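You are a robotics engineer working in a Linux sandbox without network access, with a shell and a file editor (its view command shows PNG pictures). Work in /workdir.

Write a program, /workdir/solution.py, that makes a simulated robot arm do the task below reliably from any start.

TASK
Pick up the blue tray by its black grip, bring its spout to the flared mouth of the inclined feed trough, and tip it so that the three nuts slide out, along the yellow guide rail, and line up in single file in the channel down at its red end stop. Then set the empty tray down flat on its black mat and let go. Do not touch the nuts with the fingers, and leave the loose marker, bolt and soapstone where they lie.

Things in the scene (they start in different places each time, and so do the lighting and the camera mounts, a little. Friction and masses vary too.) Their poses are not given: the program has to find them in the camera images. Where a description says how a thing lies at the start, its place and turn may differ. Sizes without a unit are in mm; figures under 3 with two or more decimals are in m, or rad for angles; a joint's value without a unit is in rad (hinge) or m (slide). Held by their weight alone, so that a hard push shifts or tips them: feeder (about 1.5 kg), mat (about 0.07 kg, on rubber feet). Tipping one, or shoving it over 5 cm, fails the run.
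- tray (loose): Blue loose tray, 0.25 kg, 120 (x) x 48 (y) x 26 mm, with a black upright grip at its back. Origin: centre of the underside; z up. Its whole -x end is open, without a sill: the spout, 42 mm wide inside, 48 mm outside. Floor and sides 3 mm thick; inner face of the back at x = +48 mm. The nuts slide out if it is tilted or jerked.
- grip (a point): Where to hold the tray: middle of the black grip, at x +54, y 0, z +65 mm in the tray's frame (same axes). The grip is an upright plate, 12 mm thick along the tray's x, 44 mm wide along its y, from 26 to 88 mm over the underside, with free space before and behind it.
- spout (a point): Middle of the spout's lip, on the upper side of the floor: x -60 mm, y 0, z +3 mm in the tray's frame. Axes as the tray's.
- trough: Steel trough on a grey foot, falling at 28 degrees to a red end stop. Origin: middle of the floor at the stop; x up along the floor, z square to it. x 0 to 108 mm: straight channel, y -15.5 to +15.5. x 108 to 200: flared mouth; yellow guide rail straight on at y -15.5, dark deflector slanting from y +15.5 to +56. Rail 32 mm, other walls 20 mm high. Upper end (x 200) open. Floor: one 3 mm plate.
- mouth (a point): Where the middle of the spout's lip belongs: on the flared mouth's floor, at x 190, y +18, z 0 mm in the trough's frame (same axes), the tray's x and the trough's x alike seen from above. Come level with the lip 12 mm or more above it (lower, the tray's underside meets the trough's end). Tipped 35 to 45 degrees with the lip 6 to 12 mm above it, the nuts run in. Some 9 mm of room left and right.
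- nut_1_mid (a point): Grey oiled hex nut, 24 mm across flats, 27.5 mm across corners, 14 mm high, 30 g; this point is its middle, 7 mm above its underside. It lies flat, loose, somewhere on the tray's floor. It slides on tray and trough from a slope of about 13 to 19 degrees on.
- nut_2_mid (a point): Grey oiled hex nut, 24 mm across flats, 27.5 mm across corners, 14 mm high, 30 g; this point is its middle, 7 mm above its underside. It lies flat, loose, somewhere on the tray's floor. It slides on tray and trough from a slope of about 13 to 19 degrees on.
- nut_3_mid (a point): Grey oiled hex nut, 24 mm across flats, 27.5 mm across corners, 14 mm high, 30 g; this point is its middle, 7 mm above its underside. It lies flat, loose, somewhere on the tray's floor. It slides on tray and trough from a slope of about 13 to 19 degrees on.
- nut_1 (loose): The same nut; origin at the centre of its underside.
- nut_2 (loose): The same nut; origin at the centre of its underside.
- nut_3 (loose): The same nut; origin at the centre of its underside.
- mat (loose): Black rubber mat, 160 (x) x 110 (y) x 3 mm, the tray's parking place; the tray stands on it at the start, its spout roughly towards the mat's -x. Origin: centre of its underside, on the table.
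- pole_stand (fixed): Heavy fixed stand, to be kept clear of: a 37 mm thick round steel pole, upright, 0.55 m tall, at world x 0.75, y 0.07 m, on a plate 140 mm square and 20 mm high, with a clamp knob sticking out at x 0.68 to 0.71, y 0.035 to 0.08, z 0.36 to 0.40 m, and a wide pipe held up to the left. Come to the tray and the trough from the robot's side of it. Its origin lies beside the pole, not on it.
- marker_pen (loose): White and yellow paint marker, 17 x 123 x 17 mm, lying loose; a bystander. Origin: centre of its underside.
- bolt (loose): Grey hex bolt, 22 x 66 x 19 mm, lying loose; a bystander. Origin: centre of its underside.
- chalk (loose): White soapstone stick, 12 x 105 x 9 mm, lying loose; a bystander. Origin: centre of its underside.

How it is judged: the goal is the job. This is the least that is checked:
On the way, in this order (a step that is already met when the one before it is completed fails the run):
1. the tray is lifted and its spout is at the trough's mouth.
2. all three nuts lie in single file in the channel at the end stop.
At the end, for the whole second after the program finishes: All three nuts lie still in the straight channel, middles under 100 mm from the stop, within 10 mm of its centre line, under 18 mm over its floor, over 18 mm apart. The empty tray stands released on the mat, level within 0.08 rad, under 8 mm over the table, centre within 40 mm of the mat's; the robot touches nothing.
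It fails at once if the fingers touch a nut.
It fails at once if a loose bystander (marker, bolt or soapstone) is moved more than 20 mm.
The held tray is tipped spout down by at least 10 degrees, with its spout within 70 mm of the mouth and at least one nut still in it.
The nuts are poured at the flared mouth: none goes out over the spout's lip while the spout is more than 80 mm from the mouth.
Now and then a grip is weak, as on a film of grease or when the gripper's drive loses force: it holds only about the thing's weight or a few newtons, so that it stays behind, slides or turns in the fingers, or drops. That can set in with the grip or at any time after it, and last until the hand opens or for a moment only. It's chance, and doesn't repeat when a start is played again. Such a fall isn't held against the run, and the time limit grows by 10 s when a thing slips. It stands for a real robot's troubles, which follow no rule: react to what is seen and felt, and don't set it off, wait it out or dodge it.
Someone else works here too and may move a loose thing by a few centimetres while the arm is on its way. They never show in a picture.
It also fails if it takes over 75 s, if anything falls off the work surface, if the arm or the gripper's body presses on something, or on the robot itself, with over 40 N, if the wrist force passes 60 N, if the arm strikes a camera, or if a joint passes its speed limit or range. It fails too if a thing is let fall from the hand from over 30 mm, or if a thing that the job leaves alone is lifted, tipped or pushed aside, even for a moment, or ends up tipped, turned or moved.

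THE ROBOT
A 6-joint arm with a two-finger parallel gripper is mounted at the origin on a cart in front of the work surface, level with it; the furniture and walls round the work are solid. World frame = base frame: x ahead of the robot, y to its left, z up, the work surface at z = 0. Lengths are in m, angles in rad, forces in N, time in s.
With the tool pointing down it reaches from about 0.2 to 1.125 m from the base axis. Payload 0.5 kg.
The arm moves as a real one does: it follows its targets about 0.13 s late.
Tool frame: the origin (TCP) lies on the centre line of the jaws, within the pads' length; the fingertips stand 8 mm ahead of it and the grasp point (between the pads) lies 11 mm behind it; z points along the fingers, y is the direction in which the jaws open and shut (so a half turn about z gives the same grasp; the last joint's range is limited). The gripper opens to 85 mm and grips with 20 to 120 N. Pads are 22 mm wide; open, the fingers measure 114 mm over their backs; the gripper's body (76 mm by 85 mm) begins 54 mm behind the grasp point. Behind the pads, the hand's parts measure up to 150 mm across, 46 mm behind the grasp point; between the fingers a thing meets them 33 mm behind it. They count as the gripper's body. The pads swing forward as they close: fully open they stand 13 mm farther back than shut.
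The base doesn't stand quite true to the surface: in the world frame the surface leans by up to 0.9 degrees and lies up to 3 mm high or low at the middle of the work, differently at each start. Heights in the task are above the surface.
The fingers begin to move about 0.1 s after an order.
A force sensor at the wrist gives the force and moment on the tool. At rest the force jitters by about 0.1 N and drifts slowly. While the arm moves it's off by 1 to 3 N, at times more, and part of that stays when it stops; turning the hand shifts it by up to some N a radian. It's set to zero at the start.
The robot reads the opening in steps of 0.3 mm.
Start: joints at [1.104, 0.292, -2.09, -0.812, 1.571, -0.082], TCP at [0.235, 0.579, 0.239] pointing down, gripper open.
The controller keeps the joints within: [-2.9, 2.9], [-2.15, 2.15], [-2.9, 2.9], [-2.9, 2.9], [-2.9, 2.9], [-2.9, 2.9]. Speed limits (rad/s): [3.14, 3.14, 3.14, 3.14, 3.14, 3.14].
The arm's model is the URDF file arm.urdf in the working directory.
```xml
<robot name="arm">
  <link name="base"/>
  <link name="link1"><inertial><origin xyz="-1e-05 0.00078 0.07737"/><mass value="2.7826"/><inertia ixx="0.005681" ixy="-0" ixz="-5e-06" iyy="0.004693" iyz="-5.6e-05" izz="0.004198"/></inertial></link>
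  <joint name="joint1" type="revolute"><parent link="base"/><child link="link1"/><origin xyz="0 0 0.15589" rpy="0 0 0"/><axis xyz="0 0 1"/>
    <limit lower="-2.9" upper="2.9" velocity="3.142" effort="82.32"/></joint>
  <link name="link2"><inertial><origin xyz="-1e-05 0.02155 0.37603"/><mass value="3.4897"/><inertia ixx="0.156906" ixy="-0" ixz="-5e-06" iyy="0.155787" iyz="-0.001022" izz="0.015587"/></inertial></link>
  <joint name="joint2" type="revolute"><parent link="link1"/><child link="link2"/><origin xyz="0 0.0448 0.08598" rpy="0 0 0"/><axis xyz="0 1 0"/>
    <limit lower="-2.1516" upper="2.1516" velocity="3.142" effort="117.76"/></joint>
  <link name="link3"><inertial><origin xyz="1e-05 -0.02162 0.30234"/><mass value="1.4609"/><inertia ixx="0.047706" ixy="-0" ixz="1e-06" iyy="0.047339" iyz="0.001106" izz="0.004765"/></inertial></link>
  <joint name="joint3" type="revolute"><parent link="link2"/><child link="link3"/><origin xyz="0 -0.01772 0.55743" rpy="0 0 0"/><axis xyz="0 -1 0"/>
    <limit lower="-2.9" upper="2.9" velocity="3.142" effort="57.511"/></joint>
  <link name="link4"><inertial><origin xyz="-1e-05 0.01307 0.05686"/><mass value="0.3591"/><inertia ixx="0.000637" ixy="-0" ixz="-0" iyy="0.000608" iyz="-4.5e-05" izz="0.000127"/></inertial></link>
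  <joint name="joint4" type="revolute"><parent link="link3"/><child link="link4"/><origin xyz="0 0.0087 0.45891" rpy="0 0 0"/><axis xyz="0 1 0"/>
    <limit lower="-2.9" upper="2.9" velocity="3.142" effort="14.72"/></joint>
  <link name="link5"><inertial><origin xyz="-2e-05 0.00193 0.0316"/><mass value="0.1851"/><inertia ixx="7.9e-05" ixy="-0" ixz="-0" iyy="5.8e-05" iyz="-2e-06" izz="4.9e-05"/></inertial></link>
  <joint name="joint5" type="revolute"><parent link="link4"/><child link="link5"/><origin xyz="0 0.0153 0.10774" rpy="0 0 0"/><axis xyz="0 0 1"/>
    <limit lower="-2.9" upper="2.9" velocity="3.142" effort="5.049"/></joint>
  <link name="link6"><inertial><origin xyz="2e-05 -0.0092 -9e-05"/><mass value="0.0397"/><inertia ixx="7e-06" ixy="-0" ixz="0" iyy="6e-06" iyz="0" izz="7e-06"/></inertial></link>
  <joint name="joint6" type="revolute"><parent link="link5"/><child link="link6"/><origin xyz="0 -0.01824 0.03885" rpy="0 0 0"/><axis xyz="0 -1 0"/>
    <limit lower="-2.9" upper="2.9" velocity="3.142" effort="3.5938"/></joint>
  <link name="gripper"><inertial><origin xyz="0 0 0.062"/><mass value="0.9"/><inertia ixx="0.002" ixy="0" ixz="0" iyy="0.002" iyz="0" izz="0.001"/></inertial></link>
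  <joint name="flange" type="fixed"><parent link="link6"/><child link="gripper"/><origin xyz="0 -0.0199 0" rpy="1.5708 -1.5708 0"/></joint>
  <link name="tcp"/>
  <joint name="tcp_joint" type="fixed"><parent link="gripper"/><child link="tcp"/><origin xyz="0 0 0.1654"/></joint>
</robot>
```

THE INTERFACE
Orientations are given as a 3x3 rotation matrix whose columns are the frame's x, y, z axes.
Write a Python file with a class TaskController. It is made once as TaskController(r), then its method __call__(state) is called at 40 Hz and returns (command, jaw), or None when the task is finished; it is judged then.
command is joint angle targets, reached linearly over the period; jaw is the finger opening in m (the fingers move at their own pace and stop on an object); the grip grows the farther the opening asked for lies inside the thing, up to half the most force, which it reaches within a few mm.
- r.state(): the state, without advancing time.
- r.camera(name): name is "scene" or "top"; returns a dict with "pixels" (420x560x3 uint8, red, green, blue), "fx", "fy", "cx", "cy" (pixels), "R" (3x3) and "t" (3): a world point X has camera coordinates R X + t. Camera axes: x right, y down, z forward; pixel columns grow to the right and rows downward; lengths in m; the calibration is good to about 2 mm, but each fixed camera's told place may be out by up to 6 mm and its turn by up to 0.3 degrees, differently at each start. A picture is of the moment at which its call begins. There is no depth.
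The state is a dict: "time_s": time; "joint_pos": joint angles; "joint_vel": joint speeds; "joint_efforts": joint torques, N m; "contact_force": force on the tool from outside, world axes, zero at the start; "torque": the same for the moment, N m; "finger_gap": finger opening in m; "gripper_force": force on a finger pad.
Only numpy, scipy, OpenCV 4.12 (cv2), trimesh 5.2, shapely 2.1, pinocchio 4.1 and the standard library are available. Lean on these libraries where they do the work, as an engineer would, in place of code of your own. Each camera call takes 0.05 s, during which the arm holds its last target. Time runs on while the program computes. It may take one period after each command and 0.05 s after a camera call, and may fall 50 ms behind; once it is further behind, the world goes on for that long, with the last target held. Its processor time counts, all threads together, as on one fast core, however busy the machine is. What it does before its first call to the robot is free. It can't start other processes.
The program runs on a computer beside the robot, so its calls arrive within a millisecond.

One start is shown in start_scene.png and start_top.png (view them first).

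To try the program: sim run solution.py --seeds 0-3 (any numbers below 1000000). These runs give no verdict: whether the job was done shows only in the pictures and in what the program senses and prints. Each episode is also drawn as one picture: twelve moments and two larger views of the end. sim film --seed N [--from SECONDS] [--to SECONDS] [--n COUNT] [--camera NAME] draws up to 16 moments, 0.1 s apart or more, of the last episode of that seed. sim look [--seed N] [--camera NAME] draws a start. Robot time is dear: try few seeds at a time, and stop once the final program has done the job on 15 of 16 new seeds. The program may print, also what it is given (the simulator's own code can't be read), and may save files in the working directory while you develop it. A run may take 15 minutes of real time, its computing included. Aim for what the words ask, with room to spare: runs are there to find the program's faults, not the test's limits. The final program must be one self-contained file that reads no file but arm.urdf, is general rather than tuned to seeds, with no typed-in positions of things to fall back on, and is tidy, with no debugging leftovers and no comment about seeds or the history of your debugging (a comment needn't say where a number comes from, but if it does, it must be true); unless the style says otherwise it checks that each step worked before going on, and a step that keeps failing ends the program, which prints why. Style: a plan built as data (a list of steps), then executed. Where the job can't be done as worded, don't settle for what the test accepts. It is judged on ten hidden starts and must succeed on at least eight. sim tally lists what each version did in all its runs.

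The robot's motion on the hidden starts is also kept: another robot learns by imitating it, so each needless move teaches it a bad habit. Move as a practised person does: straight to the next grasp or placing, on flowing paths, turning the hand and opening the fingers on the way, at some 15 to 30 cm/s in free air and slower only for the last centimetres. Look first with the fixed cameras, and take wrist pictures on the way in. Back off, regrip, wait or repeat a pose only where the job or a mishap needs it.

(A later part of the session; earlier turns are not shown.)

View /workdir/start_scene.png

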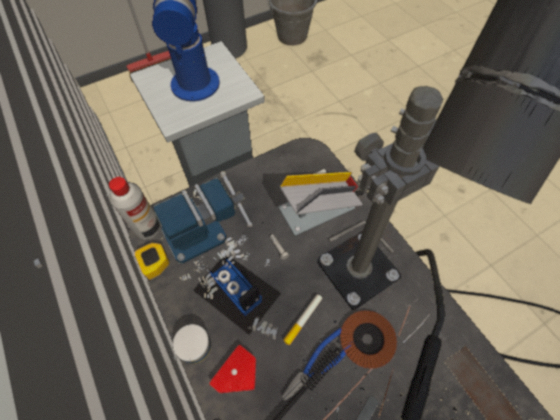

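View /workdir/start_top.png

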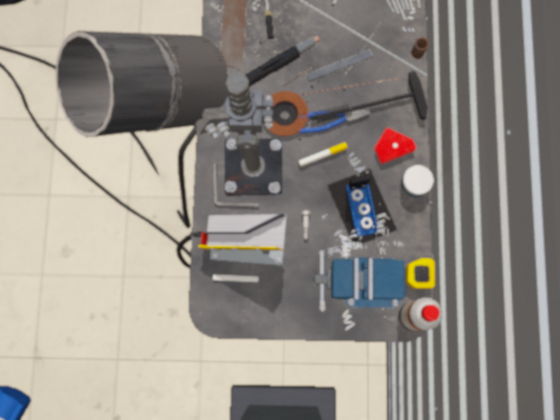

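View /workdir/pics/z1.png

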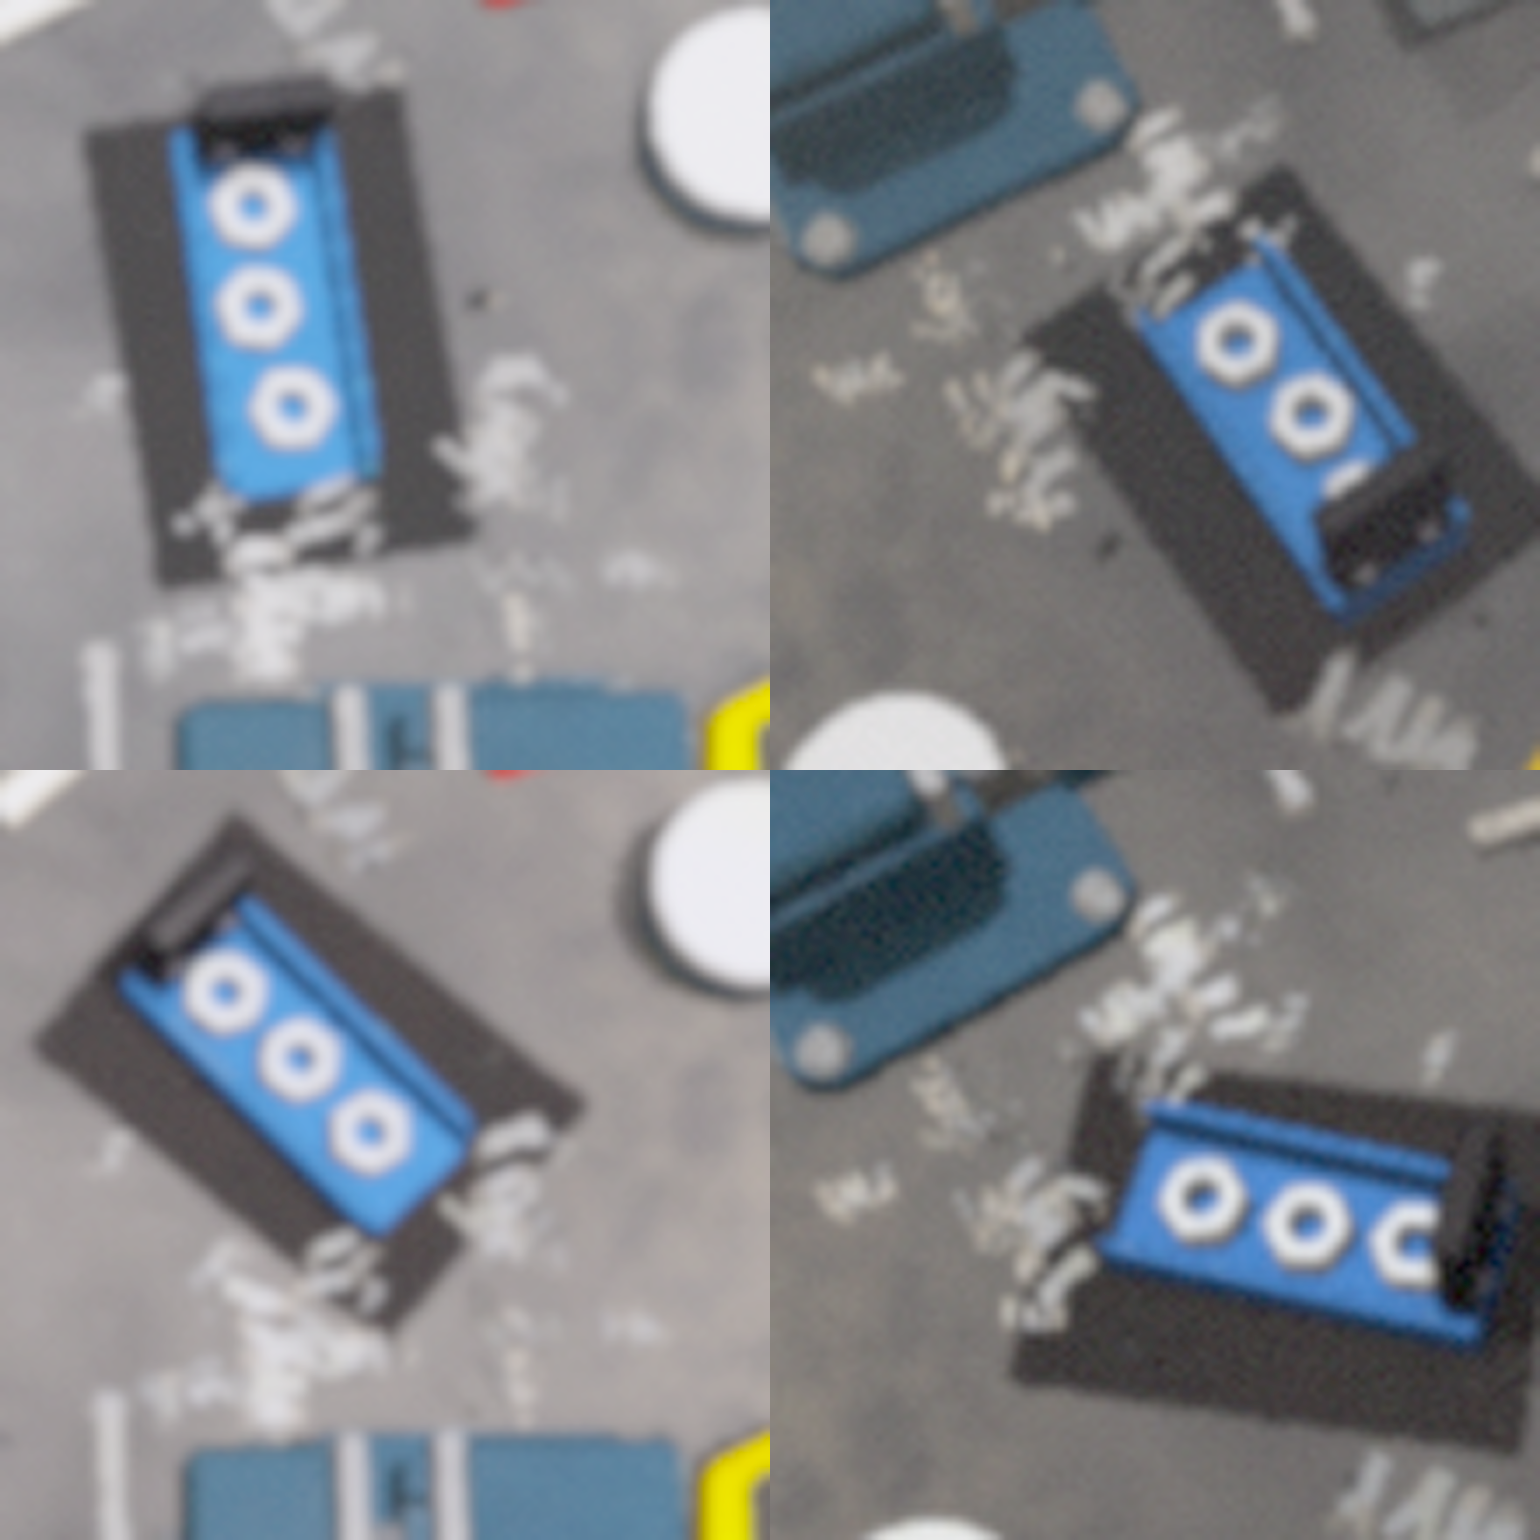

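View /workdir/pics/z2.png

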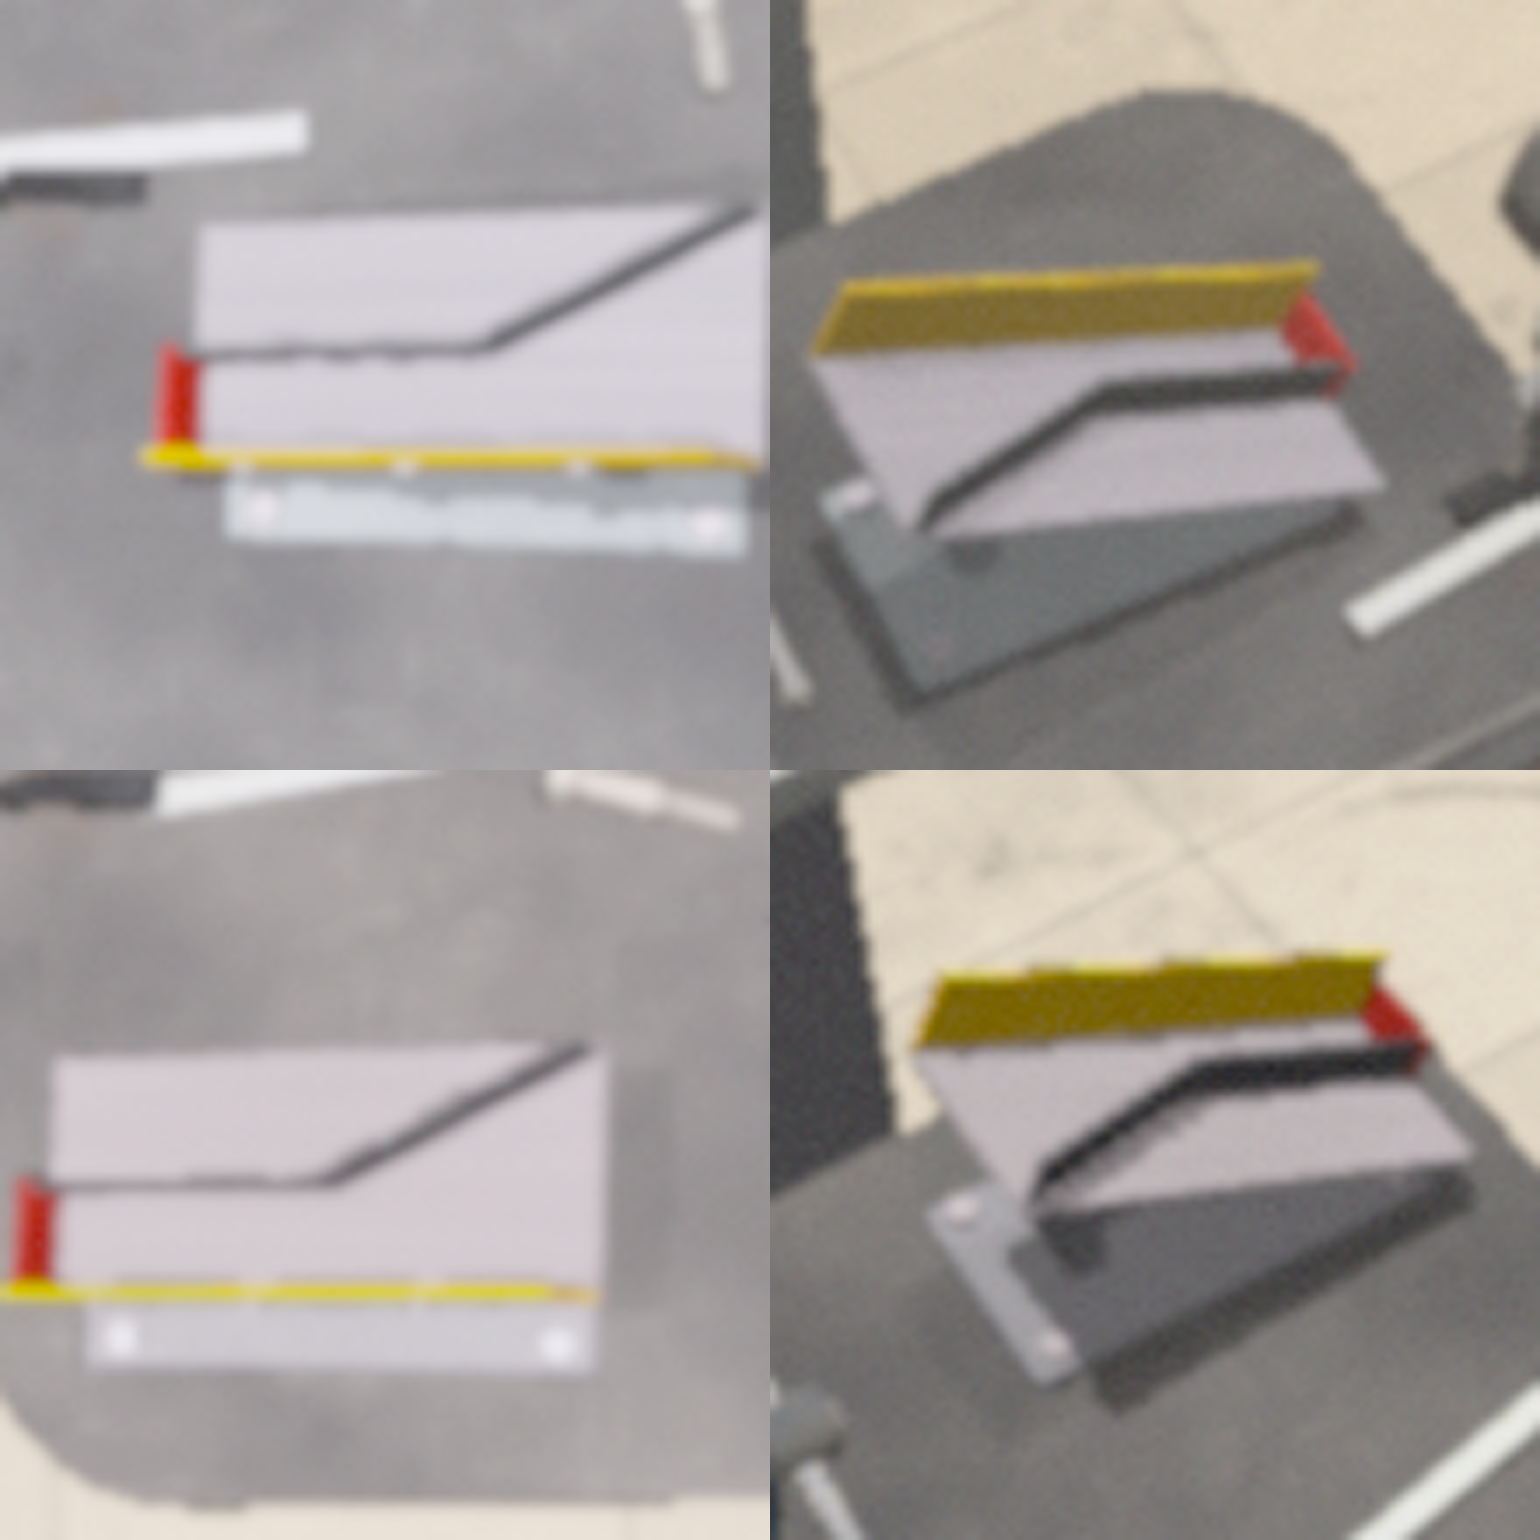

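```bash
cd /workdir; cat > dev/vis.py <<'E'
import cv2, numpy as np, pinocchio as pin
from scipy.spatial.transform import Rotation
cv2.setNumThreads(1)
MM=1e-3
def pose(p=(0,0,0), yaw=0., pitch=0., roll=0.):
    return pin.SE3(pin.rpy.rpyToMatrix(roll,pitch,yaw), np.array(p,float))
def nudge(v):
    return pin.SE3(pin.exp3(np.asarray(v[3:6],float)), np.array(v[:3],float))
def prism(outline,z0,z1):
    lo=[(x,y,z0) for x,y in outline]; hi=[(x,y,z1) for x,y in outline]
    return [hi,lo[::-1]]+[[lo[i-1],lo[i],hi[i],hi[i-1]] for i in range(4)]
def box(x0,x1,y0,y1,z0,z1): return prism([(x0,y0),(x1,y0),(x1,y1),(x0,y1)],z0,z1)
class Shape:
    def __init__(s,*parts):
        s.quads=np.array([q for _,p in parts for q in p],float)*MM
        s.paint=np.array([c for c,p in parts for q in p])
        n=np.cross(s.quads[:,1]-s.quads[:,0],s.quads[:,2]-s.quads[:,1]); s.normals=n/np.linalg.norm(n,axis=1,keepdims=True)
        s.centre=(s.quads.min((0,1))+s.quads.max((0,1)))/2
TRAY=Shape(('blue',box(-60,48,-24,24,0,3)),('blue',box(-60,48,-24,-21,0,26)),('blue',box(-60,48,21,24,0,26)),('blue',box(48,60,-24,24,0,26)),('black',box(48,60,-22,22,26,88)))
def mk(x0=0,y1=59,w=3,sx=3,sy=18.5,sh=20,rx=0,x1=200,ww=3):
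  return Shape(('steel',box(x0,x1,-15.5-w,y1,-3,0)),('red',box(-sx,0,-15.5,sy,-3,sh)),('yellow',box(rx,200,-15.5-w,-15.5,0,32)),('black',box(0,108,15.5,15.5+ww,0,20)),('black',prism([(108,15.5),(200,56),(200-.4*ww,56+.92*ww),(108-.4*ww,15.5+.92*ww)],0,20)))
TROUGH=mk()
MAT=Shape(('black',box(-80,80,-55,55,0,3)))
class View:
    def __init__(s,c):
        s.img=np.asarray(c['pixels']).astype(np.float32); s.f=np.array([c['fx'],c['fy']]); s.c=np.array([c['cx'],c['cy']])
        s.T=pin.SE3(np.array(c['R']),np.array(c['t']))
        s.free=np.ones(s.img.shape[:2],np.float32)
    def px(s,P): return P[...,:2]/P[...,2:]*s.f+s.c
    def proj(s,X): return s.px(np.asarray(X)@s.T.rotation.T+s.T.translation)
    def onplane(s,uv,z):
        Ti=s.T.inverse(); uv=np.asarray(uv,float); d=np.concatenate([(uv-s.c)/s.f,np.ones(uv.shape[:-1]+(1,))],-1)@Ti.rotation.T
        return Ti.translation+d*(z-Ti.translation[2])/d[...,2:]
SS=4; BLUR=0.85
def render(view,shape,T,margin=5,blur=None):
    Q=shape.quads@T.rotation.T+T.translation; N=shape.normals@T.rotation.T
    faces=np.flatnonzero(np.einsum('ij,ij->i',N,Q[:,0])<0)
    uv=view.px(Q[faces]); H,W=view.img.shape[:2]
    lo=np.clip(np.floor(uv.min((0,1)))-margin,0,[W-8,H-8]).astype(int); hi=np.clip(np.ceil(uv.max((0,1)))+margin+1,lo+8,[W,H]).astype(int)
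    w,h=hi-lo; F=len(faces)+1
    lab=np.zeros((h*SS,w*SS),np.uint8)
    for k,q in enumerate(np.round(((uv-lo+.5)*SS-.5)*16).astype(np.int32)): cv2.fillConvexPoly(lab,q,k+1,cv2.LINE_8,4)
    idx=(np.arange(h*SS)[:,None]//SS*w+np.arange(w*SS)//SS)*F+lab
    A=np.bincount(idx.ravel(),minlength=h*w*F).astype(np.float32).reshape(h,w,F)/SS**2
    A=cv2.GaussianBlur(A,(0,0),blur or BLUR)
    return A,faces,(slice(lo[1],hi[1]),slice(lo[0],hi[0])),Q[faces],N[faces]
def linearise(view,shape,T,scale=14.,dbg=False):
    A,faces,roi,Q,N=render(view,shape,T)
    I=view.img[roi]; free=view.free[roi]
    out=(A[...,0]>.97)*free
    B=cv2.GaussianBlur(I*out[...,None],(0,0),1.5)/(cv2.GaussianBlur(out,(0,0),1.5)[...,None]+1e-9)
    use=(A[...,0]<.98)&(free>0)
    if shape is TRAY:
        nut=(A[...,0]<.1)&(I[...,0]>.6*I[...,2])&(I[...,0]>70)
        use&=cv2.dilate(nut.astype(np.uint8),cv2.getStructuringElement(cv2.MORPH_ELLIPSE,(5,5)))==0
    a=A[use][:,1:]; b=B[use]; y=I[use]-A[use][:,:1]*b
    w=np.ones(len(a),np.float32)
    for _ in range(3):
        aw=a*w[:,None]; C=np.linalg.solve(aw.T@a+.05*np.eye(a.shape[1]),aw.T@y+.05*np.median(I[use],0)).clip(0,255).astype(np.float32)
        r=y-a@C; e=(r*r).mean(1)/scale**2; w=1/(1+e)
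    S=A[...,1:]@C
    gx=np.gradient(S,axis=1)[use]+np.gradient(A[...,0],axis=1)[use][:,None]*b
    gy=np.gradient(S,axis=0)[use]+np.gradient(A[...,0],axis=0)[use][:,None]*b
    v,u=np.nonzero(use); ray=np.c_[(np.c_[u+roi[1].start,v+roi[0].start]-view.c)/view.f,np.ones(len(u))]
    z=np.clip(np.einsum('ij,ij->i',N,Q[:,0])/np.minimum(ray@N.T,-1e-6),Q[...,2].min(1),Q[...,2].max(1))
    z=(z*a).sum(1)/a.sum(1)
    p=(ray*z[:,None]-T.translation)@T.rotation
    J=0
    for k,g in enumerate((gx,gy)):
        d=(T.rotation[k]-ray[:,k:k+1]*T.rotation[2])*(view.f[k]/z)[:,None]
        J=J-g[:,:,None]*np.c_[d,np.cross(p,d)][:,None,:]
    Jw=(J*w[:,None,None]).reshape(-1,6)/(3*scale**2)
    if dbg:
        V=I.copy(); V[use]-=r; R=np.zeros_like(I); R[use]=128+2*r
        return np.hstack([I,V,R]).clip(0,255).astype(np.uint8)
    return Jw.T@J.reshape(-1,6),Jw.T@r.ravel(),np.log1p(e).mean()
def align(view,shape,T0,sig,n=8):
    P=np.diag(1/np.array(sig)**2); x=np.zeros(6)
    for _ in range(n):
        H,g,c=linearise(view,shape,T0*nudge(x))
        d=np.linalg.solve(H+P,g-P@x); x+=1.3*d
    return T0*nudge(x),H,c,x
def masks(img):
    hsv=cv2.cvtColor(img.astype(np.uint8),cv2.COLOR_RGB2HSV)
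    return dict(blue=cv2.inRange(hsv,(102,140,45),(118,255,255)),yellow=cv2.inRange(hsv,(17,120,60),(35,255,255)),red=cv2.inRange(hsv,(0,140,60),(6,255,255))|cv2.inRange(hsv,(172,140,60),(180,255,255)))
E
cat > dev/t1.py <<'E'
import sys,pickle; sys.path.insert(0,'dev')
from vis import *
o=[]
for i in range(12):
    d=pickle.load(open(f'data/s{i}.pkl','rb')); r=[]
    for n in('top','scene'):
        m=masks(d[n]['pixels']); im=d[n]['pixels'][...,::-1]//3
        im[m['blue']>0]=(255,100,0); im[m['yellow']>0]=(0,255,255); im[m['red']>0]=(0,0,255); r.append(im[60:400,100:460])
    o.append(np.hstack(r))
cv2.imwrite('pics/a.png',np.vstack([np.hstack(o[k:k+3]) for k in (0,3,6,9)]))
E
python3 dev/t1.py
```

View /workdir/pics/a.png

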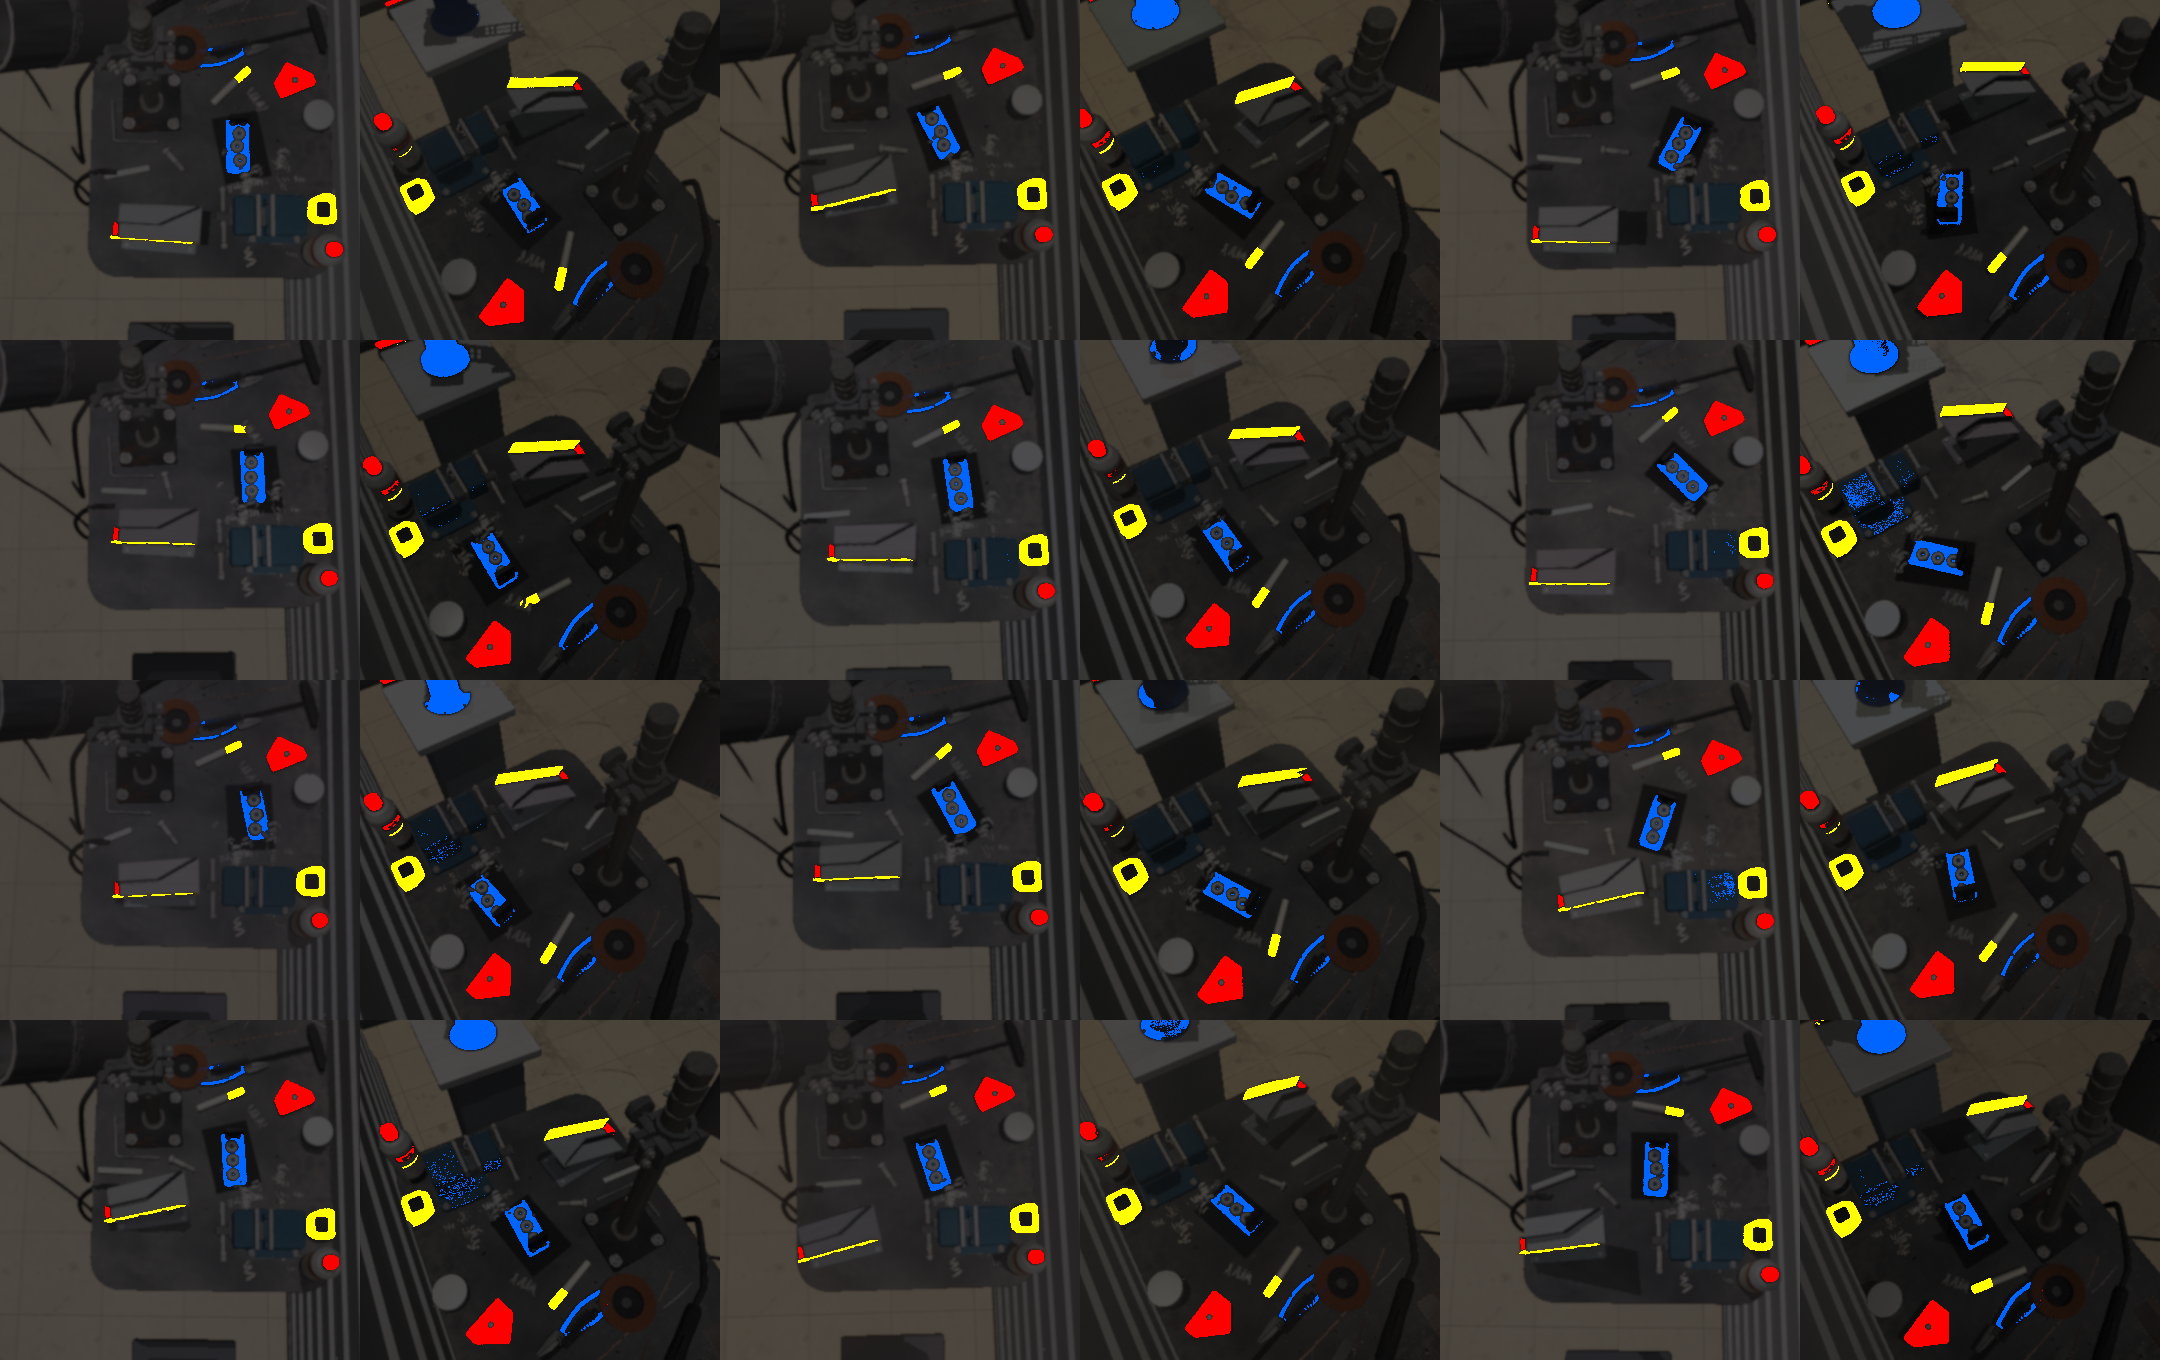

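```bash
cd /workdir; cat > dev/t2.py <<'E'
import sys,pickle,time; sys.path.insert(0,'dev')
from vis import *
np.set_printoptions(precision=2,suppress=True,linewidth=200)
def tri(vs,uvs):
    A=0;b=0
    for v,uv in zip(vs,uvs):
        o=v.T.inverse().translation; d=v.onplane(uv,0)-o; d/=np.linalg.norm(d); M=np.eye(3)-np.outer(d,d); A=A+M;b=b+M@o
    return np.linalg.solve(A,b)
def blobs(m,a):
    n,l,st,c=cv2.connectedComponentsWithStats(m)
    return [np.argwhere(l==k)[:,::-1].astype(np.float32) for k in range(1,n) if st[k,4]>=a]
def rail(v):
    m=masks(v.img); y=max(blobs(m['yellow'],40),key=lambda b:np.ptp(b,axis=0).max())
    r=min(blobs(m['red'],8),key=lambda b:np.linalg.norm(y-b.mean(0),axis=1).min())
    return r.mean(0),y.mean(0)
def init(vs):
    f=[rail(v) for v in vs]; a=tri(vs,[x[0] for x in f]); b=tri(vs,[x[1] for x in f])
    yaw=np.arctan2(*(b-a)[1::-1])+np.arctan2(17,88)
    T=pose(a,yaw,-np.radians(28))*pose((0,0,-.01))
    return T
if __name__=='__main__':
  o=[];res=[]
  for i in range(12):
    d=pickle.load(open(f'data/s{i}.pkl','rb')); vs=[View(d[n]) for n in('top','scene')]
    T=init(vs); r=[];Ts=[]
    for v in vs:
        t=time.time()
        Tc,H,c,x=align(v,TROUGH,v.T*T,[.01]*3+[.02,.02,.1],20)
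        W=v.T.inverse()*Tc; Ts.append(Tc)
        print(i,W.translation*1e3,np.degrees(pin.rpy.matrixToRpy(W.rotation)),x[:3]*1e3,round(c,3),round((time.time()-t)/20,4))
        im=linearise(v,TROUGH,Tc,dbg=True); r.append(cv2.copyMakeBorder(im,0,80-im.shape[0],0,340-im.shape[1],0))
    print('   tri',[tri(vs,[v.px(t*np.array(p)) for v,t in zip(vs,Ts)])*1e3 for p in ((0,0,0.),(.19,.018,0))])
    res.append([t.homogeneous for t in Ts]); o.append(np.hstack(r))
  pickle.dump(res,open('data/tr.pk','wb'))
  cv2.imwrite('pics/a.png',cv2.resize(np.vstack(o[:6])[...,::-1],None,fx=3,fy=3,interpolation=0))
E
OMP_NUM_THREADS=1 python3 dev/t2.py
```

View /workdir/pics/a.png

```text
0 [448.89 141.37  52.88] [  0.98 -26.39 -94.24] [-4.06 -1.84 -2.7 ] 0.091 0.0051
0 [441.55 146.07  37.99] [ -0.08 -26.09 -95.16] [-15.2   -9.17 -13.64] 0.145 0.0042
   tri [array([448.71, 141.22,  48.68]), array([454.25, -29.86, 135.54])]
1 [484.01 173.13  48.35] [ -0.92 -27.16 -79.25] [12.73 -3.64 22.43] 0.114 0.0046
1 [493.75 167.96  30.72] [ -2.04 -26.8  -80.18] [10.05  5.39  3.88] 0.139 0.0034
   tri [array([485.32, 176.55,  15.97]), array([535.32,   8.81, 106.12])]
2 [429.91 182.09  37.63] [  6.82 -24.14 -94.71] [-6.75  0.5  -6.18] 0.418 0.0041
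2 [376.46 199.61  12.29] [ -1.07 -28.79 -91.38] [-22.65 -55.57 -26.43] 1.203 0.0031
   tri [array([424.65, 169.21,  78.48]), array([432.16,   8.67, 159.49])]
3 [507.63 133.2   44.58] [  1.77 -26.55 -94.24] [ 7.63 -3.04  8.95] 0.117 0.0041
3 [511.93 138.67  24.32] [  1.62 -26.74 -95.38] [-7.42 -0.03 -5.99] 0.153 0.0035
   tri [array([510.73, 137.33,  23.46]), array([515.71, -35.3 , 114.82])]
4 [501.04 134.84  20.35] [  6.8  -23.52 -92.84] [-14.05   0.09 -18.63] 0.217 0.0045
4 [501.04 130.73  37.55] [ -0.42 -27.21 -93.65] [-2.37  0.64 -5.36] 0.155 0.0038
   tri [array([499.67, 132.67,  34.67]), array([508.06, -38.8 , 123.88])]
5 [429.12 184.69  18.39] [  1.91 -24.6  -91.8 ] [-11.78  -0.72 -12.59] 0.109 0.0041
5 [429.54 179.7   31.09] [  0.79 -26.74 -92.19] [-1.47  0.16 -3.7 ] 0.299 0.0031
   tri [array([428.16, 182.15,  28.42]), array([440.42,  10.56, 115.66])]
6 [ 596.41 -181.48  137.88] [ -9.1  -27.34 -41.99] [ -41.88   12.9  -238.66] 1.531 0.0065
Traceback (most recent call last):
  File "/workdir/dev/t2.py", line 31, in <module>
    im=linearise(v,TROUGH,Tc,dbg=True); r.append(cv2.copyMakeBorder(im,0,80-im.shape[0],0,340-im.shape[1],0))
                                                 ~~~~~~~~~~~~~~~~~~^^^^^^^^^^^^^^^^^^^^^^^^^^^^^^^^^^^^^^^^^
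cv2.error: OpenCV(4.12.0) /io/opencv/modules/core/src/copy.cpp:1160: error: (-215:Assertion failed) top >= 0 && bottom >= 0 && left >= 0 && right >= 0 && _src.dims() <= 2 in function 'copyMakeBorder'
```

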